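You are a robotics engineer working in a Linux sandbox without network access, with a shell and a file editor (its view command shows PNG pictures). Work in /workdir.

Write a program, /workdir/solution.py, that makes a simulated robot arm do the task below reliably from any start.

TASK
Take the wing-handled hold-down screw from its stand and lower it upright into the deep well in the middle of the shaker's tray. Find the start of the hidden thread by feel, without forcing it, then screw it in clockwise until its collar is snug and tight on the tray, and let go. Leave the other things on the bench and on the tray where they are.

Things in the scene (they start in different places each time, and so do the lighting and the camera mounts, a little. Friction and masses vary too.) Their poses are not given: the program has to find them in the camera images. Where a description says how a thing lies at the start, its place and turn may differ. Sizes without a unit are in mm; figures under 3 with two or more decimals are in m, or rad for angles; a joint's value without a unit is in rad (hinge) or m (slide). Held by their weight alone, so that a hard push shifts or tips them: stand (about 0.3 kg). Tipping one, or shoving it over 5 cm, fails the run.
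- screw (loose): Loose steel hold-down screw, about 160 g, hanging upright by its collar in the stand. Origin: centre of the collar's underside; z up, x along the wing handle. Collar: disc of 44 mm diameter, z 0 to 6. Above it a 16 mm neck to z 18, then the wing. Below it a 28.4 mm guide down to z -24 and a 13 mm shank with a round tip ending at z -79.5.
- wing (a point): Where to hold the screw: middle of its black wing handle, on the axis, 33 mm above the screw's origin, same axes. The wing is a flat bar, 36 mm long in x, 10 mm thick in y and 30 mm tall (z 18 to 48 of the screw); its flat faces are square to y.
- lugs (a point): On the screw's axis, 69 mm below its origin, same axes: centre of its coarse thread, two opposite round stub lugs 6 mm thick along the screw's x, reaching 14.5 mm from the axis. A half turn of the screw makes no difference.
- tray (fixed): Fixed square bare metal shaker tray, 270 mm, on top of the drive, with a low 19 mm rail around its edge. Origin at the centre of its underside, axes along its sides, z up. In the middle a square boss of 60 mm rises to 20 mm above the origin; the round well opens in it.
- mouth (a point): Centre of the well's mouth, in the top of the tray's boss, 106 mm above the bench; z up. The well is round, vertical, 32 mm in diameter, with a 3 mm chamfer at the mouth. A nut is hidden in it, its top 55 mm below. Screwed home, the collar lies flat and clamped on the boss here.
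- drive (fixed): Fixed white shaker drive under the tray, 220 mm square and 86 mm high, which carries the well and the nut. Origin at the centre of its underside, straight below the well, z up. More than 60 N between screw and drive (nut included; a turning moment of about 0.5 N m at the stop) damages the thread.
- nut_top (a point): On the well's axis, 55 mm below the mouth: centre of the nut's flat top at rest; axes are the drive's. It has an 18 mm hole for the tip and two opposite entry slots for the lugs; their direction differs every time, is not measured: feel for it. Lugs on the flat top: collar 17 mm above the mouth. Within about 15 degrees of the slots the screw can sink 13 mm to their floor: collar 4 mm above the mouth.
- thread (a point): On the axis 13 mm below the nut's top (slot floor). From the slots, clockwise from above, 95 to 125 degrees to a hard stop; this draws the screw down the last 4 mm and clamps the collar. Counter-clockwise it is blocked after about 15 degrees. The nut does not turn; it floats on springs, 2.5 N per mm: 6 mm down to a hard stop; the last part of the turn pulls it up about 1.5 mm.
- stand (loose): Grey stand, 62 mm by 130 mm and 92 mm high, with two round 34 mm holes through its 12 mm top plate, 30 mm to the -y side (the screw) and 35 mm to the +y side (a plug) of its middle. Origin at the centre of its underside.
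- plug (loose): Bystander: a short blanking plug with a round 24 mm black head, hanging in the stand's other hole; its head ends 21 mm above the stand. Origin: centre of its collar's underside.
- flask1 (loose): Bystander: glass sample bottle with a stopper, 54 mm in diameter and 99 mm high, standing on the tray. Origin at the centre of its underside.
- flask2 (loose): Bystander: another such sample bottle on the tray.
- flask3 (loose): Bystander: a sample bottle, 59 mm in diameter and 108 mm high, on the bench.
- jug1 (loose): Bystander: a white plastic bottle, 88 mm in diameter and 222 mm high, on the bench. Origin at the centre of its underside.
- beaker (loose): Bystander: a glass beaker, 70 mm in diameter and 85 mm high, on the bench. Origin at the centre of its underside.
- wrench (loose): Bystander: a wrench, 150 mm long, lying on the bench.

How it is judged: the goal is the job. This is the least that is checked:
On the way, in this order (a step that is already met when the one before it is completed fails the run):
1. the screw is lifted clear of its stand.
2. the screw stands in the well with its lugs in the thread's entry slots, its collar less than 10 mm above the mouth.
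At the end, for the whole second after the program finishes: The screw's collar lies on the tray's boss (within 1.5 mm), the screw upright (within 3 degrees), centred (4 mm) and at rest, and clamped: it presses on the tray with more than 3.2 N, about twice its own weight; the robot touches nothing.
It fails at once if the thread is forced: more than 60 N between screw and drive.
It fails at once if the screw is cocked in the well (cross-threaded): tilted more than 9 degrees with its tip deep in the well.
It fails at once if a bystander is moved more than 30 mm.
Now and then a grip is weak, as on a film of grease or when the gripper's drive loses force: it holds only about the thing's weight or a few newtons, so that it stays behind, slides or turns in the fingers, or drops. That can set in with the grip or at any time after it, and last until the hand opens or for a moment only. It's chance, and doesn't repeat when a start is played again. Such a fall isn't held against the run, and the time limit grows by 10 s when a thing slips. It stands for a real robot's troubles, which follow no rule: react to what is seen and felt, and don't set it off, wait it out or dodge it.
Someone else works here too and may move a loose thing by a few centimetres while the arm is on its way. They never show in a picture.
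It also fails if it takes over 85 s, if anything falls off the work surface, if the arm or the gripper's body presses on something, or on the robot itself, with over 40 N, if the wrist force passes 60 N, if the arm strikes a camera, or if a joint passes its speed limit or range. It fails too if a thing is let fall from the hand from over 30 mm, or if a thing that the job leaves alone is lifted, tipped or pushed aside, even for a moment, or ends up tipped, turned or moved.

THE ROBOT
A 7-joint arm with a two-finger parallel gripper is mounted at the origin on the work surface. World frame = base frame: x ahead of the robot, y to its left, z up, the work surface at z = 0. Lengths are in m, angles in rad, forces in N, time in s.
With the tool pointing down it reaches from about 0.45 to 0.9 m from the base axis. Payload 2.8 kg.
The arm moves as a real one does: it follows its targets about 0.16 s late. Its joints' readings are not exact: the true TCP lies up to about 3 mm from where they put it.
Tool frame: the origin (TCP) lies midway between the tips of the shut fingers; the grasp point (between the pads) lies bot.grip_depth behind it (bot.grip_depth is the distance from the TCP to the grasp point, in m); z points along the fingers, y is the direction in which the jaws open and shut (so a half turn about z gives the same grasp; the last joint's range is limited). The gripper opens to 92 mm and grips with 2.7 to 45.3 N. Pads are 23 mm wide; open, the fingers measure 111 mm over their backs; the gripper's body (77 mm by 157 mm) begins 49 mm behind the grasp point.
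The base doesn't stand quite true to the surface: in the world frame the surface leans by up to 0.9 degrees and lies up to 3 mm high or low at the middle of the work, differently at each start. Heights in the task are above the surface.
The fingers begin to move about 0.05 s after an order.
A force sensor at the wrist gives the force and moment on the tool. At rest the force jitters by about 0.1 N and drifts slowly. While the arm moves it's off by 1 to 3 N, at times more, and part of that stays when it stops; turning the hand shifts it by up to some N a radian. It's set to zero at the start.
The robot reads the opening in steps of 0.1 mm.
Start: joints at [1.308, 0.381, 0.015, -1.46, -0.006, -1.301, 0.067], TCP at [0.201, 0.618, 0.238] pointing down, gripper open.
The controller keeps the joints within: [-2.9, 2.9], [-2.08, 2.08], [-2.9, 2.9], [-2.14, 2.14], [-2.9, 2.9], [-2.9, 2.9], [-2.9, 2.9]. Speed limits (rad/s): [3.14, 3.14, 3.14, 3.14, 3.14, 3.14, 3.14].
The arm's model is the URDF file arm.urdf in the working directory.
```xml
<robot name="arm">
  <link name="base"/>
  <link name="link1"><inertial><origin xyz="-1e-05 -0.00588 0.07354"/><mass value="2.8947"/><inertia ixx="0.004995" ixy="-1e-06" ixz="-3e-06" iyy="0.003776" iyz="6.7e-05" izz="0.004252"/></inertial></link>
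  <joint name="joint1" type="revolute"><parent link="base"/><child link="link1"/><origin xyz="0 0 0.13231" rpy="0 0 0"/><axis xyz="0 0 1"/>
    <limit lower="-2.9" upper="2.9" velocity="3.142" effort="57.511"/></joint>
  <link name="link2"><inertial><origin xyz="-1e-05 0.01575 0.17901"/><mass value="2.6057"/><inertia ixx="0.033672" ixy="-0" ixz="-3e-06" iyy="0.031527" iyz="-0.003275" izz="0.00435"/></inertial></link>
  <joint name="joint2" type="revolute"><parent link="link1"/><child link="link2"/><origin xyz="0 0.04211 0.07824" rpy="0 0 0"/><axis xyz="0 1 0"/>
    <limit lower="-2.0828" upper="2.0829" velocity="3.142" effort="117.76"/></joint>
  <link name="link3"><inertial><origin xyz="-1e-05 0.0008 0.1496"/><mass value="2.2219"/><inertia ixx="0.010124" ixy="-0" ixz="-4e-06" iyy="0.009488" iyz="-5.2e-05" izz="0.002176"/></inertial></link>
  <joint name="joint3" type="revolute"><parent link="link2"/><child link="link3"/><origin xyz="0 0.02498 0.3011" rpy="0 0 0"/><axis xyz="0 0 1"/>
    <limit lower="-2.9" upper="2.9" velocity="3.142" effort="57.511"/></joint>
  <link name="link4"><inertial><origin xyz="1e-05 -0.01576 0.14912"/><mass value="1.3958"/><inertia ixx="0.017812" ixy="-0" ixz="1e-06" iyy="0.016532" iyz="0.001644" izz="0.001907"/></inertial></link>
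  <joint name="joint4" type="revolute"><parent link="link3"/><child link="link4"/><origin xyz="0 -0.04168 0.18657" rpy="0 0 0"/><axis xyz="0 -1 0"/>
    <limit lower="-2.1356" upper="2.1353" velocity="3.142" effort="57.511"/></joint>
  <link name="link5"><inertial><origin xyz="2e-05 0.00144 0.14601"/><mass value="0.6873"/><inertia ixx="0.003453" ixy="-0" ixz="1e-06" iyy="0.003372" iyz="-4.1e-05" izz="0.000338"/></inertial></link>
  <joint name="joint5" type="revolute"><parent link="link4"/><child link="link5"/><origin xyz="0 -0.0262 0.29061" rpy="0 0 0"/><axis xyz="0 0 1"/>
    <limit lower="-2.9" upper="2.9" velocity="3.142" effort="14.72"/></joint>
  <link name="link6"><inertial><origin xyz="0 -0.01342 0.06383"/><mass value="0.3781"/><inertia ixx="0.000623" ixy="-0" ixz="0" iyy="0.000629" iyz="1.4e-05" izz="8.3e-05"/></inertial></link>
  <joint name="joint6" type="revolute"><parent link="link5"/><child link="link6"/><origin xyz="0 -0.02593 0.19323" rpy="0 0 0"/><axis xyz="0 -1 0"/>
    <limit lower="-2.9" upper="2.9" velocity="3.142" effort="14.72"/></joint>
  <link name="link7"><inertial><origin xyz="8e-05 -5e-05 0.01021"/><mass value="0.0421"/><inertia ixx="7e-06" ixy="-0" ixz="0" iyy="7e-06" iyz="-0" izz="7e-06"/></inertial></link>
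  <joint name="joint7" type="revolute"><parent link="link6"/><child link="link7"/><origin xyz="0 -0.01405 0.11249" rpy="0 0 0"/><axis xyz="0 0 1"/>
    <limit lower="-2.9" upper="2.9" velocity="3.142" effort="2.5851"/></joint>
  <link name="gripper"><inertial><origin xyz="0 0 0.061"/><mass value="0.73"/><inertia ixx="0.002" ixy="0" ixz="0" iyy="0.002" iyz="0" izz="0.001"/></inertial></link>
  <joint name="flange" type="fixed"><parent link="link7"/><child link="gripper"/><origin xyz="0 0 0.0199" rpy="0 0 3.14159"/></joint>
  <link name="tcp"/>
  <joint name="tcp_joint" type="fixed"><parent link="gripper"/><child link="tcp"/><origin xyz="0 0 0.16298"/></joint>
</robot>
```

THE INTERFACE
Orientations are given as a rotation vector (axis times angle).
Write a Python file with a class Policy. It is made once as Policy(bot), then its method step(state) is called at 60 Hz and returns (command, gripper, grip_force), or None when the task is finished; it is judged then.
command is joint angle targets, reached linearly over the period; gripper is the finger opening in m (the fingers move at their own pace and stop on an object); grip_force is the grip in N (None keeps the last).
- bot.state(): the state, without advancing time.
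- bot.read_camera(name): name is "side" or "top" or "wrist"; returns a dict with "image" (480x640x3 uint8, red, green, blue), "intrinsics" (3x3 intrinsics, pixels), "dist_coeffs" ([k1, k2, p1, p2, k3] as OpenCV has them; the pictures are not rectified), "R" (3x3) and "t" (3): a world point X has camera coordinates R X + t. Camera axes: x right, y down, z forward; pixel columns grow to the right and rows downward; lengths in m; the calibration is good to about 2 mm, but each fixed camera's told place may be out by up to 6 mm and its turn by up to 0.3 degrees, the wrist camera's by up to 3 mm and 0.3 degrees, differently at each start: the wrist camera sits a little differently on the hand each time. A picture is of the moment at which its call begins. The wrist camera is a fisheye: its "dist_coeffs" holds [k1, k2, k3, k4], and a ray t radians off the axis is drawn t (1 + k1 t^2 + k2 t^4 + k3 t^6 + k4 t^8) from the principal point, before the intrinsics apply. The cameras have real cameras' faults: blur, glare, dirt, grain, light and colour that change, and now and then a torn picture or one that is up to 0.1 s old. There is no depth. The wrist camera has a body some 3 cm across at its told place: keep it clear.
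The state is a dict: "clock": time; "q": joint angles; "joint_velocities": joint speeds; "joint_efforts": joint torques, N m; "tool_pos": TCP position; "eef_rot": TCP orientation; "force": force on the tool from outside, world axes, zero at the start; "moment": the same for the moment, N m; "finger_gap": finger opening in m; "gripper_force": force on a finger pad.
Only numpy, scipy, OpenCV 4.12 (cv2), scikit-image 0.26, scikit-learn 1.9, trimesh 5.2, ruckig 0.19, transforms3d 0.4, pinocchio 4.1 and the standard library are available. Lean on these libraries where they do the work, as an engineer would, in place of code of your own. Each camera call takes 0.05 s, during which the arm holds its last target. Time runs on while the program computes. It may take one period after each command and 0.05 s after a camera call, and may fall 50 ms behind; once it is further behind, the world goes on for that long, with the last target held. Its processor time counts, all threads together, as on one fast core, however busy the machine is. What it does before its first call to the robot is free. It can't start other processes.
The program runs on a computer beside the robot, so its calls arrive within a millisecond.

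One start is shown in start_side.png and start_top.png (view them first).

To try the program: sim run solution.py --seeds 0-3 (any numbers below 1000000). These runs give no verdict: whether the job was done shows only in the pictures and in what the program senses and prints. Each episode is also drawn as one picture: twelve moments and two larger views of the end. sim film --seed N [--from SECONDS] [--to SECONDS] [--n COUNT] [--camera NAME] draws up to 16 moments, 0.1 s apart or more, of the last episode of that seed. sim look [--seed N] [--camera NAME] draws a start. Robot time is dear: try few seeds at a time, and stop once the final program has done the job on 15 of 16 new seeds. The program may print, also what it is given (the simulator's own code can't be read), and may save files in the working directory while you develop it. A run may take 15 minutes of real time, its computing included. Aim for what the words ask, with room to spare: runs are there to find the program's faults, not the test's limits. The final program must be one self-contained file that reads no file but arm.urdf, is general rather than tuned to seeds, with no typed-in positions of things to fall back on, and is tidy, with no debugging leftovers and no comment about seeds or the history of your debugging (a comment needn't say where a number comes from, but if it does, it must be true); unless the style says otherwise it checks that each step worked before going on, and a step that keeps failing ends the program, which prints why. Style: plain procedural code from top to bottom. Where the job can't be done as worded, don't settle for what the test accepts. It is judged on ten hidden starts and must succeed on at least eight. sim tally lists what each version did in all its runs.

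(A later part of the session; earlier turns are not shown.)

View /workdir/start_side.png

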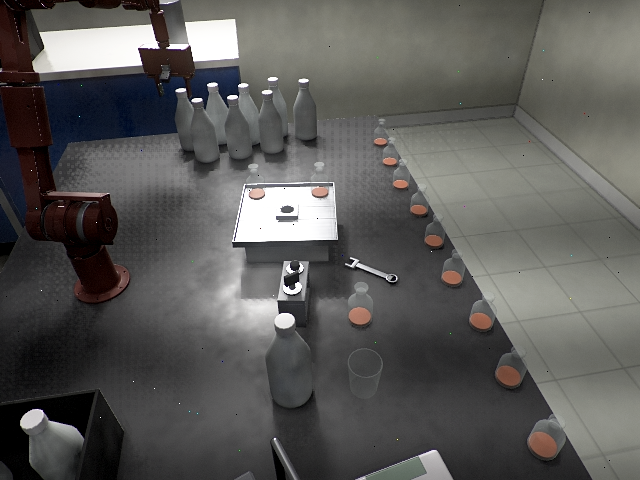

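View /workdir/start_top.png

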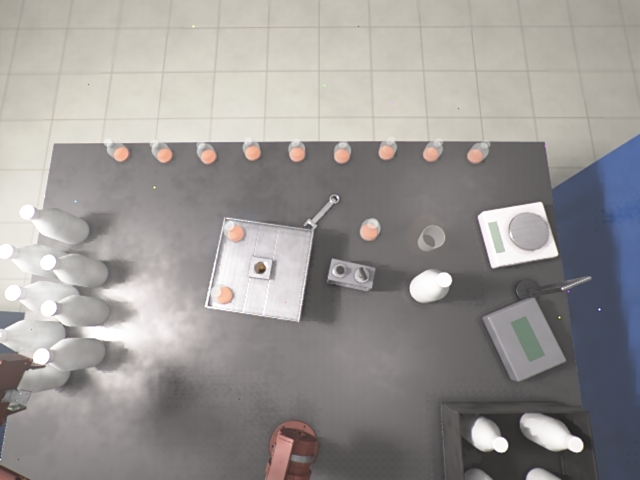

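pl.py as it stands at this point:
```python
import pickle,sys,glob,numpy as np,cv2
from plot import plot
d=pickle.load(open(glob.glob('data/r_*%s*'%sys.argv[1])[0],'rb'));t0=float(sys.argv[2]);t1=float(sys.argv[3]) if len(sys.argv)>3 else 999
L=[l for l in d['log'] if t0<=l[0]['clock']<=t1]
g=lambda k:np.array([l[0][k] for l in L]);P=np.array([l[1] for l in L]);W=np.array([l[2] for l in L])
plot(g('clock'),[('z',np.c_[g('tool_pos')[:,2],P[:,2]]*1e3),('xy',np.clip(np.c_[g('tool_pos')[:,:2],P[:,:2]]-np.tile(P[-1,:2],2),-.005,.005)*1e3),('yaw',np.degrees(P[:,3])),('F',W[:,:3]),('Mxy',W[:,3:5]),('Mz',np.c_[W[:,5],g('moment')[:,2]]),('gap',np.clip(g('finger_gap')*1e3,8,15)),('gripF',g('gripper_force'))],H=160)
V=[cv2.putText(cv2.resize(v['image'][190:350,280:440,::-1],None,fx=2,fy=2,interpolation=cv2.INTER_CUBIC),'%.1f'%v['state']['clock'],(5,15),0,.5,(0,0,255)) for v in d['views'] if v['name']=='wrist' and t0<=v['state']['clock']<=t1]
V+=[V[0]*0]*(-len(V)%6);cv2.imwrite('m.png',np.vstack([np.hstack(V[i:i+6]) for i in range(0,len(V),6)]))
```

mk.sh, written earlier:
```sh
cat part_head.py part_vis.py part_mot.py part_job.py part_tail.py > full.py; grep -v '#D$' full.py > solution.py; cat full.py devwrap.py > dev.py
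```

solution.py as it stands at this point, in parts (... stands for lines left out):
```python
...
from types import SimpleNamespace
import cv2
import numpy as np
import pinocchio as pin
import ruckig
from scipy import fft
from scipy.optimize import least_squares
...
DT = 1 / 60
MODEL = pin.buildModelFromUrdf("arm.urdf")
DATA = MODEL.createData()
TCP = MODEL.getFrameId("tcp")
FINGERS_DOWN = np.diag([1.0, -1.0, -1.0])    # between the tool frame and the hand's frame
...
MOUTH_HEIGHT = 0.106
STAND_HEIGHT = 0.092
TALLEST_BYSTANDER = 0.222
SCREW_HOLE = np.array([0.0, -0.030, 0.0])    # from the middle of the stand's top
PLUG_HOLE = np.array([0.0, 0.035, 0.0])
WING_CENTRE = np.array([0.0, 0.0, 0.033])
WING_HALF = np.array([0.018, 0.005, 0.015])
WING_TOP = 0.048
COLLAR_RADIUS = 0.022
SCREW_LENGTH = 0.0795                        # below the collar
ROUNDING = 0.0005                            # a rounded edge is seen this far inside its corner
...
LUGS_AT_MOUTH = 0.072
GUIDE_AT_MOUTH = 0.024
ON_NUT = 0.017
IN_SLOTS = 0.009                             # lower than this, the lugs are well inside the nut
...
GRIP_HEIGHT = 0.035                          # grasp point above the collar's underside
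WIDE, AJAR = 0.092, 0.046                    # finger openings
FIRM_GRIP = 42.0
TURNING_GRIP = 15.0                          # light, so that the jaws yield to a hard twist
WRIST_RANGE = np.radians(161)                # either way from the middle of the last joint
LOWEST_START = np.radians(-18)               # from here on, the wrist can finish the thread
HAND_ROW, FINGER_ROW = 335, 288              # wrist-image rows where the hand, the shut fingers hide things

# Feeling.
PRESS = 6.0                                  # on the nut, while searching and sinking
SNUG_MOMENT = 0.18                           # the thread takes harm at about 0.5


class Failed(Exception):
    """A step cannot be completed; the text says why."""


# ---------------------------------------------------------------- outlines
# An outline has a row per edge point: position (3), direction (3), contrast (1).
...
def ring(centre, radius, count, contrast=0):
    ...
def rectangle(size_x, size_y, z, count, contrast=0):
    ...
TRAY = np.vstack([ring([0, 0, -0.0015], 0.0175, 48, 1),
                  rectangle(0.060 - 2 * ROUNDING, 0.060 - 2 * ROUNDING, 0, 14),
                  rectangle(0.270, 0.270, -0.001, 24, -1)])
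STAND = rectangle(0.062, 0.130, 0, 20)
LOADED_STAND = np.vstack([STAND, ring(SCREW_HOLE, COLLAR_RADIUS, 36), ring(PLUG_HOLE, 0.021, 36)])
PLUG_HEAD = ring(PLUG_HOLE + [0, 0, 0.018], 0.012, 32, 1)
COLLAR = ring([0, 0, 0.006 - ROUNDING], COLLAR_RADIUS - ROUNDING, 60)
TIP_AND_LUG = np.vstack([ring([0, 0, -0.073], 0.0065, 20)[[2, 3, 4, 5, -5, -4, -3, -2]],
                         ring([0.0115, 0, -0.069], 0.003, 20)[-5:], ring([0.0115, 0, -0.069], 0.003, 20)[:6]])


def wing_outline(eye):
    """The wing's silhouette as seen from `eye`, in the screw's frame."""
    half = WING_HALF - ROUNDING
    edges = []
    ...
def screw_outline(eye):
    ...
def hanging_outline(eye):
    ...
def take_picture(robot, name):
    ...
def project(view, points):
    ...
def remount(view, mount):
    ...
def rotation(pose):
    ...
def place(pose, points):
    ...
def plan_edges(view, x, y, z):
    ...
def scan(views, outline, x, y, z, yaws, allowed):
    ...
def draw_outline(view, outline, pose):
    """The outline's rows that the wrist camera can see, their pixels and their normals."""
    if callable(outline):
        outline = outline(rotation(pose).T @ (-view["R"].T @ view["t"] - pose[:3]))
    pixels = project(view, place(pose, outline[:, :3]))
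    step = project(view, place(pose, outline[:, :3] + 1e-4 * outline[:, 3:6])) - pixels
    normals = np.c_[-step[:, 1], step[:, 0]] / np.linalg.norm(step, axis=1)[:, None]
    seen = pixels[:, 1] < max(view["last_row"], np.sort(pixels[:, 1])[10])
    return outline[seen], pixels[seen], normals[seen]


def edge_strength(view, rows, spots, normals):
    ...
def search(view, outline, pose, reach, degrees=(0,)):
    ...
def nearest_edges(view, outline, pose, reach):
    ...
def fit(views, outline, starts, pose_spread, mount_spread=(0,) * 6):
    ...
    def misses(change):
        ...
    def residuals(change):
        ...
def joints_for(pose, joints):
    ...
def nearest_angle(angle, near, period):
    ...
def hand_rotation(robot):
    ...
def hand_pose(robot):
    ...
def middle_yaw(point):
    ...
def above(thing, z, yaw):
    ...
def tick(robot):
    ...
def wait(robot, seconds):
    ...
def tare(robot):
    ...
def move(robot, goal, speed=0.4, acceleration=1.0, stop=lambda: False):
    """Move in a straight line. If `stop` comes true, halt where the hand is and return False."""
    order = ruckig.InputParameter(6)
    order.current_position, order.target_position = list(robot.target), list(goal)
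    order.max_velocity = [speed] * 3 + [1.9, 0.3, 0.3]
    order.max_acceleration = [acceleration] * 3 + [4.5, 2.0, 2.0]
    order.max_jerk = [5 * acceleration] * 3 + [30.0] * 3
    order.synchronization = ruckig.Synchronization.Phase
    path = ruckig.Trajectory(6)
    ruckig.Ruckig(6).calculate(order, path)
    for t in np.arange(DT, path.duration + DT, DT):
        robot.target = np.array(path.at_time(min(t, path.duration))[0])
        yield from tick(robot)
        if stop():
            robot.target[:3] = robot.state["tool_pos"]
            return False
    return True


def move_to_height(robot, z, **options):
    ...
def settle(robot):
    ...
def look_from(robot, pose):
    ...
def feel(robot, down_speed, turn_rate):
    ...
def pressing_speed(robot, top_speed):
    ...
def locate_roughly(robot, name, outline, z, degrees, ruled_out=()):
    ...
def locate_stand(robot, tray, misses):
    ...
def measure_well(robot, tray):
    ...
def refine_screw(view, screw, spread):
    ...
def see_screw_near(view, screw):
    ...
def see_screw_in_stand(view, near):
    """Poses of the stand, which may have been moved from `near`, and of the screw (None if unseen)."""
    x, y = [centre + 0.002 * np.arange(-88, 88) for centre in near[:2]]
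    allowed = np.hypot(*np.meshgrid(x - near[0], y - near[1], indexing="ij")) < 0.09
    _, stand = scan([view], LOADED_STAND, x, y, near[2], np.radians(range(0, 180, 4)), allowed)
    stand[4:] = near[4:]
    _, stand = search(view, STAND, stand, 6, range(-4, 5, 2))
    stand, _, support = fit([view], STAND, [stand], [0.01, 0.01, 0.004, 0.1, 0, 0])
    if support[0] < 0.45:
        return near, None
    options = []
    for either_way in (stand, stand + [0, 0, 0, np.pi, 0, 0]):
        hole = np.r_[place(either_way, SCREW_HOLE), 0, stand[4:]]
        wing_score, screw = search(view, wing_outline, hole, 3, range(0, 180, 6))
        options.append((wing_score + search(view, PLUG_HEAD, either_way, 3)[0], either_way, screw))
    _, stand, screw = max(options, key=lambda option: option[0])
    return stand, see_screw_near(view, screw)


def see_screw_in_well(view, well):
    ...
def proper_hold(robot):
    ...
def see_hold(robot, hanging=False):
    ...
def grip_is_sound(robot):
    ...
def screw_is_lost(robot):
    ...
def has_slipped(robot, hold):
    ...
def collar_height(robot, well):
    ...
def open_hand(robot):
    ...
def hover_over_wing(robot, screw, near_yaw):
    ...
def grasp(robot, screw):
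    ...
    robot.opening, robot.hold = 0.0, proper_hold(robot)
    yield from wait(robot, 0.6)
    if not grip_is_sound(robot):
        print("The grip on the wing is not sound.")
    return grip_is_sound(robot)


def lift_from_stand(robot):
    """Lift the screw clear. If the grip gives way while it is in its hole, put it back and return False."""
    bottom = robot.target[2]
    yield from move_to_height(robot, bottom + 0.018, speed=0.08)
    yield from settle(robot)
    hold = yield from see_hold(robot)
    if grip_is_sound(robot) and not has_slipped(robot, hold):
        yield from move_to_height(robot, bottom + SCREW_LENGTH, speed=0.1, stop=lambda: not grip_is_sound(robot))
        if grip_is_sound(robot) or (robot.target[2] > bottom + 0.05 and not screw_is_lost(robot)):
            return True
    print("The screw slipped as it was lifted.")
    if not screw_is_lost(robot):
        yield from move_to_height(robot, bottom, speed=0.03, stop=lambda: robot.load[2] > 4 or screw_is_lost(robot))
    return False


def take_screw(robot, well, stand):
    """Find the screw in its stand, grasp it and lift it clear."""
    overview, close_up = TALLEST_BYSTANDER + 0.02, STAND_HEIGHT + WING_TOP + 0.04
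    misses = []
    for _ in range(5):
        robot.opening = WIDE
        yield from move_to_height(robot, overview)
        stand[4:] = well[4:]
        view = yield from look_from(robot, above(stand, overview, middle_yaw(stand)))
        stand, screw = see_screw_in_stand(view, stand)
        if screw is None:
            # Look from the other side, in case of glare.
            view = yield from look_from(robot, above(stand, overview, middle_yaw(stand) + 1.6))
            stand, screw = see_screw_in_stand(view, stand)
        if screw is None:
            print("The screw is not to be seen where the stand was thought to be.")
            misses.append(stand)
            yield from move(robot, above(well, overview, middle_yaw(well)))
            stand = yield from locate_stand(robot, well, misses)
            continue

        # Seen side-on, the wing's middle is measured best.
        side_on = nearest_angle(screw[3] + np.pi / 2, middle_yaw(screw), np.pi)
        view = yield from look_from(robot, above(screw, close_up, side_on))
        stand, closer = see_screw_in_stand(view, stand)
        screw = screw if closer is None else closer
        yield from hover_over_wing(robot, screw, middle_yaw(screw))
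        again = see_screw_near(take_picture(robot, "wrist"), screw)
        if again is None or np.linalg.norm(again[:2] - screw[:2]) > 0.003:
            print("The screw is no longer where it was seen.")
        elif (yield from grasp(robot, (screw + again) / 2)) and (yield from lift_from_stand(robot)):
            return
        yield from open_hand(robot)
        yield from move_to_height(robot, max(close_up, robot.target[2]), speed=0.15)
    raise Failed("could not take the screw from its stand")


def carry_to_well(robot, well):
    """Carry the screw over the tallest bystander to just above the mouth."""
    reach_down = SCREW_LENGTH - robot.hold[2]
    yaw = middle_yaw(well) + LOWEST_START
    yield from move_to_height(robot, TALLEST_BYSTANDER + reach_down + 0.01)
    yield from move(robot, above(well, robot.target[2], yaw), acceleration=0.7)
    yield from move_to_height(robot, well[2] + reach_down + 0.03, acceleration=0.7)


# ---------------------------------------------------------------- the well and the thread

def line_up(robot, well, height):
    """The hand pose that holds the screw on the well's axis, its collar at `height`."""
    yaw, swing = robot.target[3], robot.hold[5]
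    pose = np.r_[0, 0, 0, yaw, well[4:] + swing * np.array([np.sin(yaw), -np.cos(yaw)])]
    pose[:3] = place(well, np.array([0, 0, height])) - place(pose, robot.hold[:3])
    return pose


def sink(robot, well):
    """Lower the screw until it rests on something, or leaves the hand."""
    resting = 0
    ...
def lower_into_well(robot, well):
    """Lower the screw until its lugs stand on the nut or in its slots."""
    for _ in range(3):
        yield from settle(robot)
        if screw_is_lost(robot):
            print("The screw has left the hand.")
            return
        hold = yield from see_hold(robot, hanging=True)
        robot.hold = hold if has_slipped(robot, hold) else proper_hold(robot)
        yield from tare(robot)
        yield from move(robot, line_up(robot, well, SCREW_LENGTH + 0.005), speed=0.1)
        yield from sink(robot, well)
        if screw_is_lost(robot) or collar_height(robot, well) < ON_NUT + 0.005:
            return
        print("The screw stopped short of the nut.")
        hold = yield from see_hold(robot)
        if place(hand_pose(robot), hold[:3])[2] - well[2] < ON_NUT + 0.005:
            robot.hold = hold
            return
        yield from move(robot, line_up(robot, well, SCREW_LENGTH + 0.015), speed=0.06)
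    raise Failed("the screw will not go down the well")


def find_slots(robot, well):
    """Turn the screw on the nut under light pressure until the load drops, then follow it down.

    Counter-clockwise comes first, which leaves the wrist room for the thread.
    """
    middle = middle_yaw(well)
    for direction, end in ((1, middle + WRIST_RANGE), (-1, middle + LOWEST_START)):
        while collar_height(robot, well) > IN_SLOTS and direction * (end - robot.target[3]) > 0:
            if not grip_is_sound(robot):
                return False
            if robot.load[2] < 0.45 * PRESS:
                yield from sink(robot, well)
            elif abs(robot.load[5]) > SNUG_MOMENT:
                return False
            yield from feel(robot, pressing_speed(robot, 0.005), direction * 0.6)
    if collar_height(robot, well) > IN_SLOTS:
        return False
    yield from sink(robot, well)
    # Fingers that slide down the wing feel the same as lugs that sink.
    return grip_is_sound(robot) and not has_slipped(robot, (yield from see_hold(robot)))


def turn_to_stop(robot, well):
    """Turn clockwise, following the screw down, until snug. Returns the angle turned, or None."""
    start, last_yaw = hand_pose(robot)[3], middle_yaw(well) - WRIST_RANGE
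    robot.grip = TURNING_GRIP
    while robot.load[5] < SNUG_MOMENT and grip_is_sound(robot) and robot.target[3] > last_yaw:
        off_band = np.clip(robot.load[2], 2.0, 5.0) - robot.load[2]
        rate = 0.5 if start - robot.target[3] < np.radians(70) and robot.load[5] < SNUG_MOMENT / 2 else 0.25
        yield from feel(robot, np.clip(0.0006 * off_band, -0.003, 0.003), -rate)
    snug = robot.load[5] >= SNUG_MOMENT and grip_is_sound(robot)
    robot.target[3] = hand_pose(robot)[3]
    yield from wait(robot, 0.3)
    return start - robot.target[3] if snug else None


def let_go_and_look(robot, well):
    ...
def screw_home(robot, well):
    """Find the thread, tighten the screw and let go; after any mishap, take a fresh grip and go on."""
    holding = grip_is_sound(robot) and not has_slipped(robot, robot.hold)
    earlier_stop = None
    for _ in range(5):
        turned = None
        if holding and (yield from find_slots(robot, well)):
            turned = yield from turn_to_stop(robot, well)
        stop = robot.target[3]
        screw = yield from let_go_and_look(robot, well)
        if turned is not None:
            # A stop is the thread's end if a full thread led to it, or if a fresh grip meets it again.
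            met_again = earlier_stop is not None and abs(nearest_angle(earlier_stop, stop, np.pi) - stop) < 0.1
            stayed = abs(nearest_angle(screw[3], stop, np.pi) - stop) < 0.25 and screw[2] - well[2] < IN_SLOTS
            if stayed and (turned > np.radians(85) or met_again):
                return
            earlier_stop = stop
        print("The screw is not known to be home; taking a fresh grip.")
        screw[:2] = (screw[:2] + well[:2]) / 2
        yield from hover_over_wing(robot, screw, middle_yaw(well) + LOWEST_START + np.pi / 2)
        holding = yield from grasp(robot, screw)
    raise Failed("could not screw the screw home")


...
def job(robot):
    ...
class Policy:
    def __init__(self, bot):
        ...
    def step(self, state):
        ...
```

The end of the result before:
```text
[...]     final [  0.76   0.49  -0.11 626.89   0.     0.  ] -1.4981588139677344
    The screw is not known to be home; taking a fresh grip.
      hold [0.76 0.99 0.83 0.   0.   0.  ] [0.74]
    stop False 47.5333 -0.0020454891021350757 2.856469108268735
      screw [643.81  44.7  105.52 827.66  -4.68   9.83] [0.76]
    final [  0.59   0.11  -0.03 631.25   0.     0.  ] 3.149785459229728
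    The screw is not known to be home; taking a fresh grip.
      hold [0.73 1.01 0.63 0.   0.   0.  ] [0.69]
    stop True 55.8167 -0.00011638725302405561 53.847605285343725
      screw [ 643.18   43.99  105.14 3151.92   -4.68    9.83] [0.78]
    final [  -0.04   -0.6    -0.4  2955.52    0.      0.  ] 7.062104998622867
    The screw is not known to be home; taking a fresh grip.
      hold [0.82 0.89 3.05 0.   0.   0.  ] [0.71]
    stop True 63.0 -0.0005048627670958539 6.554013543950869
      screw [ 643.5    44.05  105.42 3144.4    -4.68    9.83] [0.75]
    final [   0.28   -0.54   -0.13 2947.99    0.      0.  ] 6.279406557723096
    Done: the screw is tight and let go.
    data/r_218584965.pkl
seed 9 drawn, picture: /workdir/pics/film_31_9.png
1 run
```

```bash
cd /workdir; python pl.py 584965 40 58
```

View /workdir/m2.png

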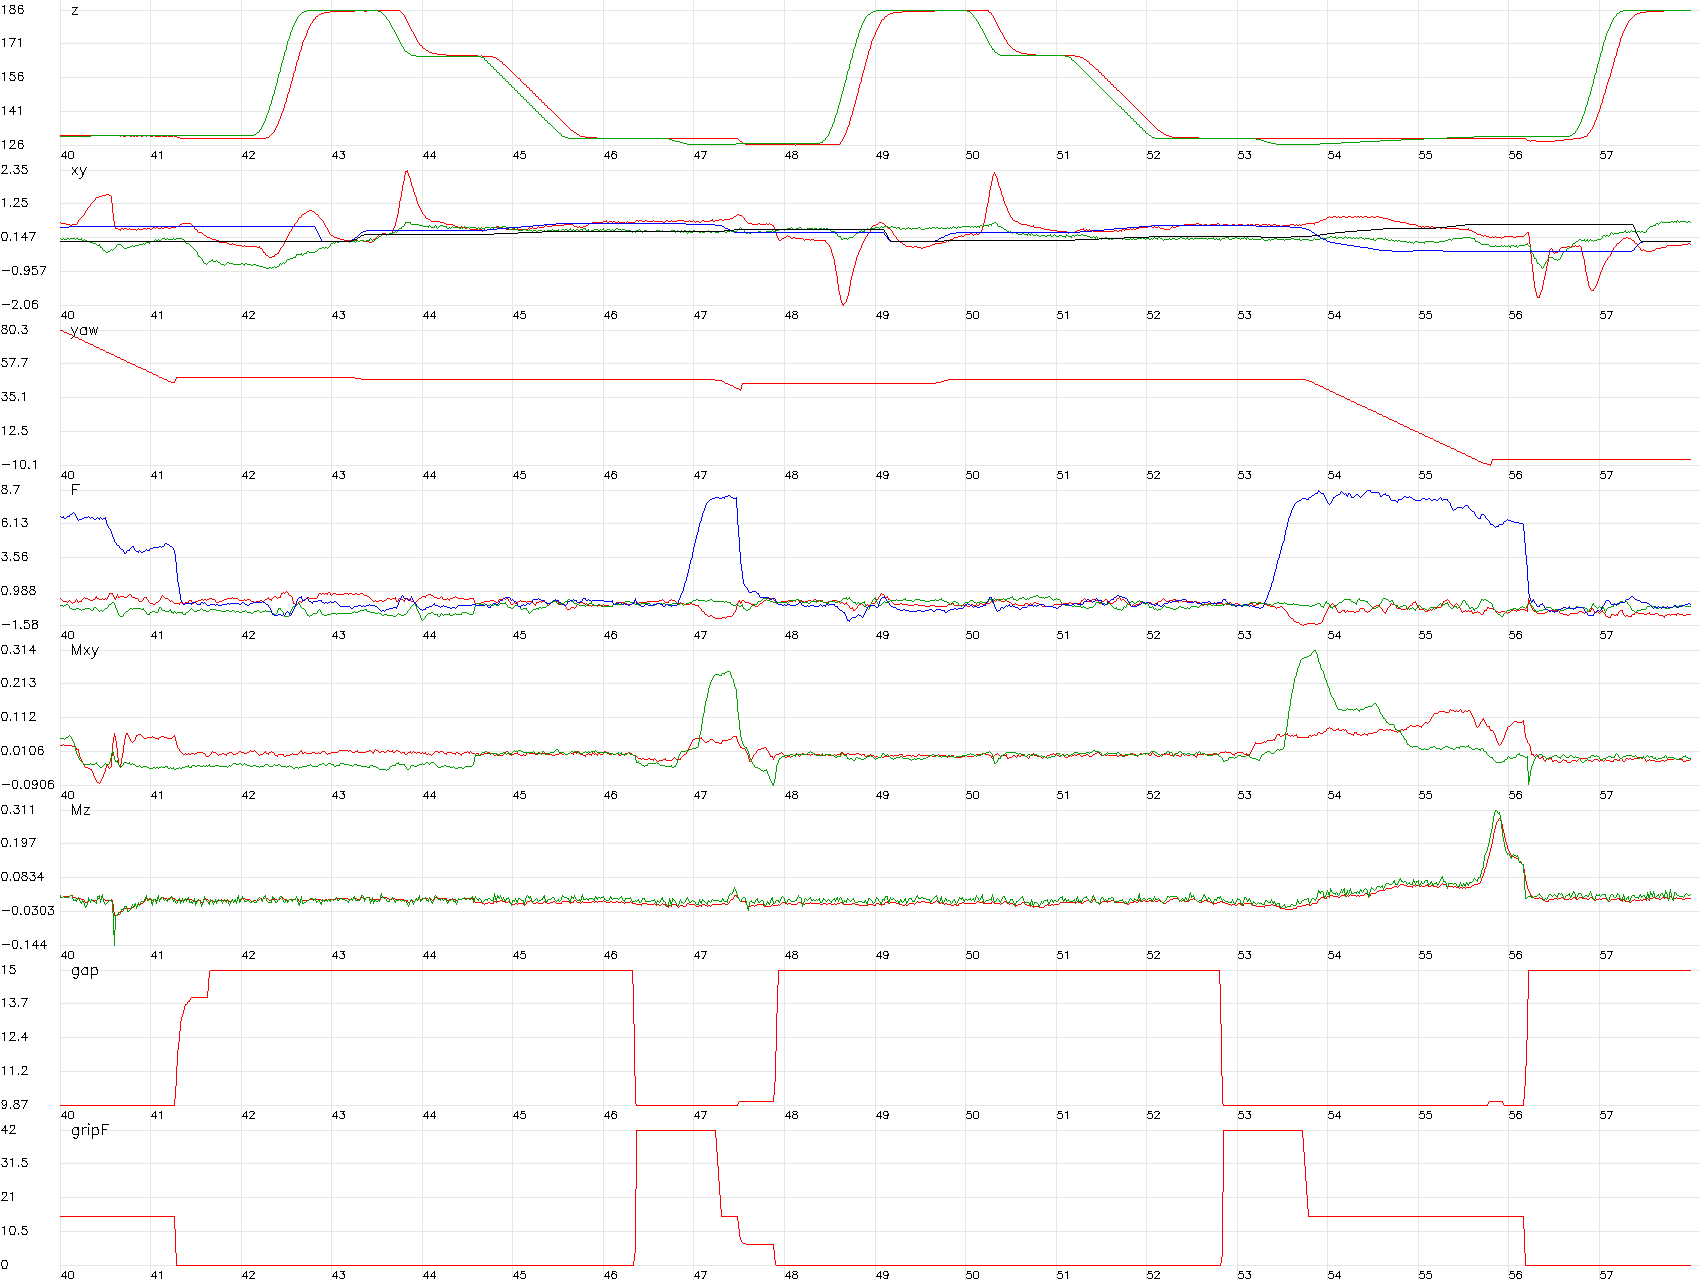

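```bash
cd /workdir; cat > v9.py <<'E'
import pickle,glob,numpy as np
np.set_printoptions(suppress=True, precision=2, linewidth=200)
for f in sorted(glob.glob('data/r_*')):
    d=pickle.load(open(f,'rb'));L=d['log'];t=np.array([l[0]['clock'] for l in L]);v=abs(np.array([l[0]['joint_velocities'] for l in L]))
    F=np.array([np.r_[l[0]['force'],l[0]['moment']] for l in L]);ts=[w['state']['clock'] for w in d['views'] if w['name']=='wrist'][:3]
    m=np.array([F[(t>x-.2)&(t<=x)].mean(0) for x in ts]);q=np.array([l[0]['q'] for l in L])
    print(v.max(0),t[v.max(1).argmax()].round(1),'Fz',m[:,2],'Mz',m[:,5],'Mxy',np.ptp(m[:,3:5],axis=0),'qmax',abs(q).max(0)[[1,3,6]])
E
python v9.py
```

```text
[0.94 0.38 0.1  0.51 0.27 0.73 2.57] 18.9 Fz [-0.07 -0.01  0.42] Mz [-0.02 -0.   -0.03] Mxy [0.03 0.02] qmax [0.42 1.79 2.07]
[0.92 0.4  0.12 0.52 0.21 0.75 2.14] 1.9 Fz [0.48 0.23 0.  ] Mz [-0.   -0.01  0.  ] Mxy [0.02 0.02] qmax [0.38 1.89 2.89]
[0.82 0.41 0.1  0.51 0.11 0.52 2.43] 10.1 Fz [ 0.05 -0.03 -0.17] Mz [-0.   -0.   -0.02] Mxy [0.02 0.03] qmax [0.38 1.82 2.  ]
[0.85 0.43 0.07 0.54 0.07 0.53 1.93] 7.2 Fz [-0.38 -0.62 -0.39] Mz [ 0.01 -0.   -0.  ] Mxy [0.02 0.02] qmax [0.38 1.98 2.  ]
[0.82 0.38 0.1  0.48 0.08 0.52 2.39] 10.0 Fz [ 0.14 -0.07  0.14] Mz [-0.   -0.01 -0.05] Mxy [0.05 0.09] qmax [0.51 1.75 2.01]
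[0.85 0.37 0.1  0.47 0.19 0.55 2.27] 9.7 Fz [ 0.49  0.38 -0.31] Mz [ 0. -0. -0.] Mxy [0.02 0.02] qmax [0.38 1.89 2.  ]
[0.82 0.39 0.09 0.49 0.08 0.5  2.49] 10.2 Fz [-0.1   0.07  0.07] Mz [-0.01  0.01  0.05] Mxy [0.05 0.05] qmax [0.5  1.71 2.01]
[0.84 0.41 0.1  0.51 0.17 0.55 2.47] 9.9 Fz [0.02 0.21 0.13] Mz [-0.   -0.   -0.02] Mxy [0.05 0.03] qmax [0.38 1.88 2.  ]
[0.82 0.38 0.11 0.48 0.19 0.53 2.41] 10.0 Fz [-0.22  0.    0.33] Mz [ 0.02 -0.01  0.01] Mxy [0.02 0.02] qmax [0.38 1.82 2.01]
[0.93 0.47 0.11 0.58 0.15 0.55 2.36] 10.1 Fz [0.51 0.5  0.44] Mz [-0.  0.  0.] Mxy [0.03 0.03] qmax [0.38 2.07 2.  ]
[0.82 0.45 0.09 0.54 0.13 0.52 2.43] 10.2 Fz [-0.23 -0.64 -0.29] Mz [-0.    0.02  0.02] Mxy [0.03 0.03] qmax [0.49 1.97 2.81]
```

```bash
cd /workdir; python - <<'E'
s=open('part_mot.py').read()
s=s.replace("[1.9, 0.3, 0.3]","[1.6, 0.3, 0.3]")
open('part_mot.py','w').write(s)
s=open('part_head.py').read()
s=s.replace("SNUG_MOMENT = 0.18 ","SNUG_MOMENT = 0.17 ").replace("the thread takes harm at about 0.5\n","the thread takes harm at about 0.5\nSEARCH_RATE, TIGHTEN_RATE = 0.6, 0.28        # rad/s\n")
open('part_head.py','w').write(s)
s=open('part_job.py').read()
s=s.replace("direction * 0.6)","direction * SEARCH_RATE)")
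s=s.replace("        rate = 0.5 if start - robot.target[3] < np.radians(70) and robot.load[5] < SNUG_MOMENT / 2 else 0.25\n","").replace("-rate)","-TIGHTEN_RATE)")
s=s.replace("        off_band = np.clip","        # Keep pressing with 2 to 5 N, so that the lugs stay under the thread.\n        off_band = np.clip")
s=s.replace('''and of the screw (None if unseen)."""''','''and of the screw; None for what is not seen."""''').replace("        return near, None\n    options = []\n","        return None, None\n    # The stand's outline looks the same both ways round; the wing and the plug's head tell which it is.\n    options = []\n")
a=s.index("def lift_from_stand");b=s.index("# ---------------------------------------------------------------- the well and the thread")
s=s[:a]+'''def lift_from_stand(robot):
    """Lift the screw above the tallest bystander. Returns False if the grip gave way."""
    bottom = robot.target[2]
    yield from move_to_height(robot, bottom + 0.018, speed=0.08)
    yield from settle(robot)
    hold = yield from see_hold(robot)
    if grip_is_sound(robot) and not has_slipped(robot, hold):
        yield from move_to_height(robot, bottom + SCREW_LENGTH, speed=0.1, stop=lambda: not grip_is_sound(robot))
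    if robot.target[2] > bottom + 0.05:
        yield from move_to_height(robot, TALLEST_BYSTANDER + 0.01 + SCREW_LENGTH - robot.hold[2])
        if not screw_is_lost(robot):
            return True
    print("The screw slipped as it was lifted.")
    if not screw_is_lost(robot):
        # Its lugs are still below the stand's plate: set it back down.
        yield from move_to_height(robot, bottom, speed=0.03, stop=lambda: robot.load[2] > 4 or screw_is_lost(robot))
    return False


def find_screw(robot, well, stand):
    """Poses of the stand and the screw, seen from above the stand's last known place."""
    height = TALLEST_BYSTANDER + 0.02
    robot.opening = WIDE
    yield from move_to_height(robot, height)
    misses = []
    for _ in range(3):
        stand[4:] = well[4:]
        for turn in (0.0, 1.5, -1.0):
            view = yield from look_from(robot, above(stand, height, middle_yaw(stand) + turn))
            seen, screw = see_screw_in_stand(view, stand)
            if screw is not None:
                return seen, screw
        if seen is not None:
            raise Failed("the screw is not to be seen in its stand")
        print("The stand is not where it was thought to be.")
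        misses.append(stand)
        yield from move(robot, above(well, height, middle_yaw(well)))
        stand = yield from locate_stand(robot, well, misses)
    raise Failed("cannot find the stand")


def take_screw(robot, well, stand):
    """Find the screw in its stand, grasp it and lift it clear."""
    for _ in range(4):
        stand, screw = yield from find_screw(robot, well, stand)
        # Seen side-on, the wing's middle is measured best.
        side_on = nearest_angle(screw[3] + np.pi / 2, middle_yaw(screw), np.pi)
        height = screw[2] + WING_TOP + 0.04
        view = yield from look_from(robot, above(screw, height, side_on))
        closer = see_screw_in_stand(view, stand)
        if closer[1] is not None:
            stand, screw = closer
        yield from hover_over_wing(robot, screw, middle_yaw(screw))
        again = see_screw_near(take_picture(robot, "wrist"), screw)
        if again is None or np.linalg.norm(again[:2] - screw[:2]) > 0.003:
            print("The screw is no longer where it was seen.")
        elif (yield from grasp(robot, (screw + again) / 2)) and (yield from lift_from_stand(robot)):
            return
        yield from open_hand(robot)
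        yield from move_to_height(robot, max(height, robot.target[2]), speed=0.15)
    raise Failed("could not take the screw from its stand")


def carry_to_well(robot, well):
    """Carry the screw to above the mouth, leaving room for it to have slid in the fingers."""
    yield from move(robot, above(well, robot.target[2], middle_yaw(well) + LOWEST_START), acceleration=0.7)
    yield from move_to_height(robot, well[2] + 0.03 + SCREW_LENGTH - robot.hold[2], acceleration=0.7)


'''+s[b:]
s=s.replace('''        if turned is not None:
            # A stop''','''        if turned is not None:
            print(f"Met a stop after turning {np.degrees(turned):.0f} degrees.")
            # A stop''')
s=s.replace('''        print("The screw stopped short of the nut.")
        hold = yield from see_hold(robot)
        if place(hand_pose(robot), hold[:3])[2] - well[2] < ON_NUT + 0.005:
            robot.hold = hold
            return
''','''        # It may have slid down in the fingers and be on the nut after all.
        hold = yield from see_hold(robot)
        if place(hand_pose(robot), hold[:3])[2] - well[2] < ON_NUT + 0.005:
            robot.hold = hold
            return
        print("The screw stopped short of the nut.")
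''')
open('part_job.py','w').write(s)
s=open('part_vis.py').read()
s=s.replace('''TIP_AND_LUG = np.vstack([ring([0, 0, -0.073], 0.0065, 20)[[2, 3, 4, 5, -5, -4, -3, -2]],
                         ring([0.0115, 0, -0.069], 0.003, 20)[-5:], ring([0.0115, 0, -0.069], 0.003, 20)[:6]])''','''TIP_AND_LUG = np.vstack([ring([0, 0, -0.073], 0.0065, 20)[np.r_[-5:-1, 2:6]],    # the arcs that face the camera
                         ring([0.0115, 0, -0.069], 0.003, 20)[np.r_[-5:6]]])''')
s=s.replace('''    seen = pixels[:, 1] < max(''','''    # Drop what the hand hides, but never so much that nothing is left to score.
    seen = pixels[:, 1] < max(''')
open('part_vis.py','w').write(s)
E
sh mk.sh; awk 'length>120' solution.py; sed -n '/finding things/,$p' solution.py; wc solution.py
```

```bash
cd /workdir; sim run solution.py --seeds 100-107
```

```text
# ---------------------------------------------------------------- finding things

def locate_roughly(robot, name, outline, z, degrees, ruled_out=()):
    """Rough pose of a thing within the arm's reach, from the two fixed cameras.

    `ruled_out` lists squares, as (pose, half width), where it is known not to be.
    """
    x, y = 0.20 + 0.003 * np.arange(256), -0.60 + 0.003 * np.arange(400)
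    grid = np.stack(np.meshgrid(x, y, indexing="ij"), axis=2)
    distance = np.linalg.norm(grid, axis=2)
    allowed = (distance > 0.36) & (distance < 0.90)
    for pose, half in ruled_out:
        allowed &= np.abs((grid - pose[:2]) @ rotation(pose)[:2, :2]).max(axis=2) > half
    for _ in range(4):
        views = [take_picture(robot, camera) for camera in ("top", "side")]
        score, pose = scan(views, outline, x, y, z, np.radians(degrees), allowed)
        if score > 0.18:
            return pose
        yield from wait(robot, 0.4)
    raise Failed(f"the fixed cameras do not show the {name}")


def locate_stand(robot, tray, misses):
    ruled_out = [(tray, 0.155)] + [(miss, 0.03) for miss in misses]
    return (yield from locate_roughly(robot, "stand", LOADED_STAND, STAND_HEIGHT, range(0, 360, 6), ruled_out))


def measure_well(robot, tray):
    """The mouth's pose. Turning the hand above it also shows how the camera really sits."""
    views, starts = [], []
    for turn in (2.0, 0.0, -2.0, -1.0, 1.0, 2.6):
        view = yield from look_from(robot, above(tray, MOUTH_HEIGHT + 0.06, middle_yaw(tray) + turn))
        views.append(view)
        starts.append(search(view, TRAY, tray, 18, range(-3, 4))[1])
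        if len(views) < 3:
            continue
        well, mount, support = fit(views, TRAY, starts, [0.02, 0.02, 0.005, 0.1, 0.008, 0.008],
                                   [0.002] * 3 + [0.003] * 3)
        if support.min() > 0.4:
            robot.mount = mount
            return well
        del views[support.argmin()], starts[support.argmin()]
    raise Failed("the wrist camera cannot make out the well")


def refine_screw(view, screw, spread):
    """The standing screw's pose near a close guess, or None if it is not there."""
    # The bright collar can vanish in glare; the black wing alone will do then.
    for outline, enough in ((screw_outline, 0.5), (wing_outline, 0.6)):
        pose, _, support = fit([view], outline, [screw], [*spread, 0.1, 0, 0])
        if support[0] > enough:
            return pose
    return None


def see_screw_near(view, screw):
    return refine_screw(view, search(view, screw_outline, screw, 4, range(-6, 7, 3))[1], [0.01, 0.01, 0])


def see_screw_in_stand(view, near):
    """Poses of the stand, which may have been moved from `near`, and of the screw; None for what is not seen."""
    x, y = [centre + 0.002 * np.arange(-88, 88) for centre in near[:2]]
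    allowed = np.hypot(*np.meshgrid(x - near[0], y - near[1], indexing="ij")) < 0.09
    _, stand = scan([view], LOADED_STAND, x, y, near[2], np.radians(range(0, 180, 4)), allowed)
    stand[4:] = near[4:]
    _, stand = search(view, STAND, stand, 6, range(-4, 5, 2))
    stand, _, support = fit([view], STAND, [stand], [0.01, 0.01, 0.004, 0.1, 0, 0])
    if support[0] < 0.45:
        return None, None
    # The stand's outline looks the same both ways round; the wing and the plug's head tell which it is.
    options = []
    for either_way in (stand, stand + [0, 0, 0, np.pi, 0, 0]):
        hole = np.r_[place(either_way, SCREW_HOLE), 0, stand[4:]]
        wing_score, screw = search(view, wing_outline, hole, 3, range(0, 180, 6))
        options.append((wing_score + search(view, PLUG_HEAD, either_way, 3)[0], either_way, screw))
    _, stand, screw = max(options, key=lambda option: option[0])
    return stand, see_screw_near(view, screw)


def see_screw_in_well(view, well):
    """The pose of the screw standing at some depth in the well, or None."""
    options = [search(view, screw_outline, well + [0, 0, height, 0, 0, 0], 2, range(0, 180, 5))
               for height in (0, 0.004, ON_NUT)]
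    return refine_screw(view, max(options, key=lambda option: option[0])[1], [0.001, 0.001, 0.001])


def proper_hold(robot):
    """The screw's pose in the hand's frame when it is gripped as intended."""
    return np.array([0, 0, robot.bot.grip_depth - GRIP_HEIGHT, 0, 0, 0])


def see_hold(robot, hanging=False):
    """The screw's pose in the hand's frame, or the last known one if the picture does not tell.

    It can slide along the pads and swing between them; the swing shows only when it hangs free.
    """
    outline, swings = (hanging_outline, range(-10, 11, 2)) if hanging else (screw_outline, [0])
    yield from wait(robot, 0.1)
    turn, position = hand_rotation(robot), robot.state["tool_pos"]
    view = take_picture(robot, "wrist")
    view.update(R=view["R"] @ turn, t=view["R"] @ position + view["t"], last_row=FINGER_ROW)
    options = []
    for slide in np.arange(-0.024, 0.019, 0.003):
        for swing in np.radians(swings):
            hold = proper_hold(robot) + [(slide - GRIP_HEIGHT) * swing, 0, slide, 0, 0, swing]
            score, hold = search(view, outline, hold, 1)
            options.append((score - abs(slide) * 2 - abs(swing) * 0.3, hold))
    start = max(options, key=lambda option: option[0])[1]
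    hold, _, support = fit([view], outline, [start], [0.0005, 0.001, 0.002, 0, 0, 0.02 if hanging else 0])
    return hold if support[0] > 0.4 else robot.hold


# ---------------------------------------------------------------- holding the screw

def grip_is_sound(robot):
    """The pads lie flat on the wing and press as ordered."""
    flat = abs(robot.state["finger_gap"] - 2 * WING_HALF[1]) < 0.0012
    return flat and robot.state["gripper_force"] > 0.5 * TURNING_GRIP


def screw_is_lost(robot):
    return robot.state["finger_gap"] < WING_HALF[1]


def has_slipped(robot, hold):
    shift = np.abs(hold - proper_hold(robot))
    return shift[0] > 0.003 or shift[2] > 0.007 or shift[5] > np.radians(3)


def collar_height(robot, well):
    return place(hand_pose(robot), robot.hold[:3])[2] - well[2]


def open_hand(robot):
    robot.opening = AJAR
    yield from wait(robot, 0.5)


def hover_over_wing(robot, screw, near_yaw):
    """Line the jaws up with the wing and stop just above it."""
    yaw = nearest_angle(screw[3], near_yaw, np.pi)
    robot.opening, robot.grip = AJAR, FIRM_GRIP
    yield from move(robot, above(screw, robot.target[2], yaw))
    yield from move_to_height(robot, screw[2] + WING_TOP + 0.012)
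    yield from settle(robot)


def grasp(robot, screw):
    """From just above the wing, go down and close the hand on it. Returns whether it holds."""
    yaw = nearest_angle(screw[3], robot.target[3], np.pi)
    yield from tare(robot)
    goal = np.r_[place(screw, -proper_hold(robot)[:3]), yaw, screw[4:]]
    if not (yield from move(robot, goal, speed=0.04, stop=lambda: robot.load[2] > 6)):
        print("The hand met something on its way down to the wing.")
        return False
    yield from settle(robot)
    yield from tare(robot)
    robot.opening, robot.hold = 0.0, proper_hold(robot)
    yield from wait(robot, 0.6)
    if not grip_is_sound(robot):
        print("The grip on the wing is not sound.")
    return grip_is_sound(robot)


def lift_from_stand(robot):
    """Lift the screw above the tallest bystander. Returns False if the grip gave way."""
    bottom = robot.target[2]
    yield from move_to_height(robot, bottom + 0.018, speed=0.08)
    yield from settle(robot)
    hold = yield from see_hold(robot)
    if grip_is_sound(robot) and not has_slipped(robot, hold):
        yield from move_to_height(robot, bottom + SCREW_LENGTH, speed=0.1, stop=lambda: not grip_is_sound(robot))
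    if robot.target[2] > bottom + 0.05:
        yield from move_to_height(robot, TALLEST_BYSTANDER + 0.01 + SCREW_LENGTH - robot.hold[2])
        if not screw_is_lost(robot):
            return True
    print("The screw slipped as it was lifted.")
    if not screw_is_lost(robot):
        # Its lugs are still below the stand's plate: set it back down.
        yield from move_to_height(robot, bottom, speed=0.03, stop=lambda: robot.load[2] > 4 or screw_is_lost(robot))
    return False


def find_screw(robot, well, stand):
    """Poses of the stand and the screw, seen from above the stand's last known place."""
    height = TALLEST_BYSTANDER + 0.02
    robot.opening = WIDE
    yield from move_to_height(robot, height)
    misses = []
    for _ in range(3):
        stand[4:] = well[4:]
        for turn in (0.0, 1.5, -1.0):
            view = yield from look_from(robot, above(stand, height, middle_yaw(stand) + turn))
            seen, screw = see_screw_in_stand(view, stand)
            if screw is not None:
                return seen, screw
        if seen is not None:
            raise Failed("the screw is not to be seen in its stand")
        print("The stand is not where it was thought to be.")
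        misses.append(stand)
        yield from move(robot, above(well, height, middle_yaw(well)))
        stand = yield from locate_stand(robot, well, misses)
    raise Failed("cannot find the stand")


def take_screw(robot, well, stand):
    """Find the screw in its stand, grasp it and lift it clear."""
    for _ in range(4):
        stand, screw = yield from find_screw(robot, well, stand)
        # Seen side-on, the wing's middle is measured best.
        side_on = nearest_angle(screw[3] + np.pi / 2, middle_yaw(screw), np.pi)
        height = screw[2] + WING_TOP + 0.04
        view = yield from look_from(robot, above(screw, height, side_on))
        closer = see_screw_in_stand(view, stand)
        if closer[1] is not None:
            stand, screw = closer
        yield from hover_over_wing(robot, screw, middle_yaw(screw))
        again = see_screw_near(take_picture(robot, "wrist"), screw)
        if again is None or np.linalg.norm(again[:2] - screw[:2]) > 0.003:
            print("The screw is no longer where it was seen.")
        elif (yield from grasp(robot, (screw + again) / 2)) and (yield from lift_from_stand(robot)):
            return
        yield from open_hand(robot)
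        yield from move_to_height(robot, max(height, robot.target[2]), speed=0.15)
    raise Failed("could not take the screw from its stand")


def carry_to_well(robot, well):
    """Carry the screw to above the mouth, leaving room for it to have slid in the fingers."""
    yield from move(robot, above(well, robot.target[2], middle_yaw(well) + LOWEST_START), acceleration=0.7)
    yield from move_to_height(robot, well[2] + 0.03 + SCREW_LENGTH - robot.hold[2], acceleration=0.7)


# ---------------------------------------------------------------- the well and the thread

def line_up(robot, well, height):
    """The hand pose that holds the screw on the well's axis, its collar at `height`."""
    yaw, swing = robot.target[3], robot.hold[5]
    pose = np.r_[0, 0, 0, yaw, well[4:] + swing * np.array([np.sin(yaw), -np.cos(yaw)])]
    pose[:3] = place(well, np.array([0, 0, height])) - place(pose, robot.hold[:3])
    return pose


def sink(robot, well):
    """Lower the screw until it rests on something, or leaves the hand."""
    resting = 0
    for _ in range(round(10 / DT)):
        height = collar_height(robot, well)
        in_the_clear = height > LUGS_AT_MOUTH + 0.008 or GUIDE_AT_MOUTH + 0.008 < height < LUGS_AT_MOUTH - 0.008
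        yield from feel(robot, pressing_speed(robot, 0.03 if in_the_clear else 0.012), 0)
        resting = resting + 1 if robot.load[2] > 0.6 * PRESS else 0
        # Higher up than the nut, allow time to slide off a chamfer.
        if resting * DT > (0.15 if height < ON_NUT + 0.002 else 1.5) or height < -0.004 or screw_is_lost(robot):
            return


def lower_into_well(robot, well):
    """Lower the screw until its lugs stand on the nut or in its slots."""
    for _ in range(3):
        yield from settle(robot)
        if screw_is_lost(robot):
            print("The screw has left the hand.")
            return
        hold = yield from see_hold(robot, hanging=True)
        robot.hold = hold if has_slipped(robot, hold) else proper_hold(robot)
        yield from tare(robot)
        yield from move(robot, line_up(robot, well, SCREW_LENGTH + 0.005), speed=0.1)
        yield from sink(robot, well)
        if screw_is_lost(robot) or collar_height(robot, well) < ON_NUT + 0.005:
            return
        # It may have slid down in the fingers and be on the nut after all.
        hold = yield from see_hold(robot)
        if place(hand_pose(robot), hold[:3])[2] - well[2] < ON_NUT + 0.005:
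            robot.hold = hold
            return
        print("The screw stopped short of the nut.")
        yield from move(robot, line_up(robot, well, SCREW_LENGTH + 0.015), speed=0.06)
    raise Failed("the screw will not go down the well")


def find_slots(robot, well):
    """Turn the screw on the nut under light pressure until the load drops, then follow it down.

    Counter-clockwise comes first, which leaves the wrist room for the thread.
    """
    middle = middle_yaw(well)
    for direction, end in ((1, middle + WRIST_RANGE), (-1, middle + LOWEST_START)):
        while collar_height(robot, well) > IN_SLOTS and direction * (end - robot.target[3]) > 0:
            if not grip_is_sound(robot):
                return False
            if robot.load[2] < 0.45 * PRESS:
                yield from sink(robot, well)
            elif abs(robot.load[5]) > SNUG_MOMENT:
                return False
            yield from feel(robot, pressing_speed(robot, 0.005), direction * SEARCH_RATE)
    if collar_height(robot, well) > IN_SLOTS:
        return False
    yield from sink(robot, well)
    # Fingers that slide down the wing feel the same as lugs that sink.
    return grip_is_sound(robot) and not has_slipped(robot, (yield from see_hold(robot)))


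def turn_to_stop(robot, well):
    """Turn clockwise, following the screw down, until snug. Returns the angle turned, or None."""
    start, last_yaw = hand_pose(robot)[3], middle_yaw(well) - WRIST_RANGE
    robot.grip = TURNING_GRIP
    while robot.load[5] < SNUG_MOMENT and grip_is_sound(robot) and robot.target[3] > last_yaw:
        # Keep pressing with 2 to 5 N, so that the lugs stay under the thread.
        off_band = np.clip(robot.load[2], 2.0, 5.0) - robot.load[2]
        yield from feel(robot, np.clip(0.0006 * off_band, -0.003, 0.003), -TIGHTEN_RATE)
    snug = robot.load[5] >= SNUG_MOMENT and grip_is_sound(robot)
    robot.target[3] = hand_pose(robot)[3]
    yield from wait(robot, 0.3)
    return start - robot.target[3] if snug else None


def let_go_and_look(robot, well):
    """Open the hand, lift it off the wing and return the screw's pose in the well."""
    yield from open_hand(robot)
    clear = well[2] + ON_NUT + WING_TOP + 0.015
    yield from move_to_height(robot, max(clear, robot.target[2]), speed=0.15)
    robot.opening = WIDE
    for yaw in (robot.target[3], middle_yaw(well) + 1.0, middle_yaw(well) - 1.0):
        screw = see_screw_in_well((yield from look_from(robot, above(well, clear, yaw))), well)
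        if screw is not None:
            return screw
    raise Failed("the screw is neither in the hand nor to be seen in the well")


def screw_home(robot, well):
    """Find the thread, tighten the screw and let go; after any mishap, take a fresh grip and go on."""
    holding = grip_is_sound(robot) and not has_slipped(robot, robot.hold)
    earlier_stop = None
    for _ in range(5):
        turned = None
        if holding and (yield from find_slots(robot, well)):
            turned = yield from turn_to_stop(robot, well)
        stop = robot.target[3]
        screw = yield from let_go_and_look(robot, well)
        if turned is not None:
            print(f"Met a stop after turning {np.degrees(turned):.0f} degrees.")
            # A stop is the thread's end if a full thread led to it, or if a fresh grip meets it again.
            met_again = earlier_stop is not None and abs(nearest_angle(earlier_stop, stop, np.pi) - stop) < 0.1
            stayed = abs(nearest_angle(screw[3], stop, np.pi) - stop) < 0.25 and screw[2] - well[2] < IN_SLOTS
            if stayed and (turned > np.radians(85) or met_again):
                return
            earlier_stop = stop
        print("The screw is not known to be home; taking a fresh grip.")
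        screw[:2] = (screw[:2] + well[:2]) / 2
        yield from hover_over_wing(robot, screw, middle_yaw(well) + LOWEST_START + np.pi / 2)
        holding = yield from grasp(robot, screw)
    raise Failed("could not screw the screw home")


# ---------------------------------------------------------------- the job

def job(robot):
    tray = yield from locate_roughly(robot, "tray", TRAY, MOUTH_HEIGHT, range(-45, 45, 3))
    stand = yield from locate_stand(robot, tray, [])
    yield from move_to_height(robot, TALLEST_BYSTANDER + 0.06)
    yield from move(robot, above(tray, robot.target[2], middle_yaw(tray) + 2.0), speed=0.35)
    well = yield from measure_well(robot, tray)
    yield from take_screw(robot, well, stand)
    yield from carry_to_well(robot, well)
    yield from lower_into_well(robot, well)
    yield from screw_home(robot, well)
    print("Done: the screw is tight and let go.")


class Policy:
    def __init__(self, bot):
        state = bot.state()
        robot = SimpleNamespace(
            bot=bot, state=state,
            joints=np.array(state["q"]), target=np.zeros(6), opening=WIDE, grip=FIRM_GRIP,    # what is ordered
            zero=np.zeros(6), load=np.zeros(6),    # wrist force and moment: tare, and the rest smoothed
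            mount=np.zeros(6),                     # the wrist camera's error of place and turn
            hold=None)                             # the screw's pose in the hand
        robot.target = hand_pose(robot)
        self.robot, self.job, self.started = robot, job(robot), False

    def step(self, state):
        try:
            command = self.job.send(state if self.started else None)
        except StopIteration:
            return None
        except Failed as reason:
            print("Stopped:", reason)
            return None
        self.started = True
        return command
  781  4447 35377 solution.py
```

```text
seed 100: ran (40.95 s)
  peaks (forces smoothed over 0.04 s; joint_speed as a share of its limit): {'wrist_N': 5.7, 'joint_speed': 0.58}
  printed:
    Met a stop after turning 98 degrees.
    Done: the screw is tight and let go.
seed 101: ran (41.98 s)
  peaks (forces smoothed over 0.04 s; joint_speed as a share of its limit): {'wrist_N': 5.94, 'joint_speed': 0.68}
  printed:
    Met a stop after turning 103 degrees.
    Done: the screw is tight and let go.
seed 102: ran (42.68 s)
  peaks (forces smoothed over 0.04 s; joint_speed as a share of its limit): {'wrist_N': 6.28, 'joint_speed': 0.78}
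  printed:
    Met a stop after turning 103 degrees.
    Done: the screw is tight and let go.
seed 103: ran (41.93 s)
  peaks (forces smoothed over 0.04 s; joint_speed as a share of its limit): {'wrist_N': 7.65, 'joint_speed': 0.63}
  printed:
    Met a stop after turning 101 degrees.
    Done: the screw is tight and let go.
seed 104: ran (40.1 s)
  peaks (forces smoothed over 0.04 s; joint_speed as a share of its limit): {'wrist_N': 6.04, 'joint_speed': 0.69}
  printed:
    Met a stop after turning 97 degrees.
    Done: the screw is tight and let go.
seed 105: ran (48.28 s)
  peaks (forces smoothed over 0.04 s; joint_speed as a share of its limit): {'wrist_N': 6.07, 'joint_speed': 0.73}
  printed:
    The screw is no longer where it was seen.
    Met a stop after turning 102 degrees.
    Done: the screw is tight and let go.
seed 106: ran (48.77 s, 0.05 s of it while the program computed)
  peaks (forces smoothed over 0.04 s; joint_speed as a share of its limit): {'wrist_N': 8.78, 'joint_speed': 0.67}
  printed:
    The screw is not known to be home; taking a fresh grip.
    Met a stop after turning 119 degrees.
    Done: the screw is tight and let go.
seed 107: ran (45.72 s)
  peaks (forces smoothed over 0.04 s; joint_speed as a share of its limit): {'wrist_N': 5.68, 'joint_speed': 0.6}
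  printed:
    Met a stop after turning 100 degrees.
    Done: the screw is tight and let go.
seed 100 drawn, picture: /workdir/pics/film_39_100.png
seed 101 drawn, picture: /workdir/pics/film_39_101.png
seed 102 drawn, picture: /workdir/pics/film_39_102.png
seed 103 drawn, picture: /workdir/pics/film_39_103.png
seed 104 drawn, picture: /workdir/pics/film_39_104.png
seed 105 drawn, picture: /workdir/pics/film_39_105.png
seed 106 drawn, picture: /workdir/pics/film_39_106.png
seed 107 drawn, picture: /workdir/pics/film_39_107.png
8 run
```

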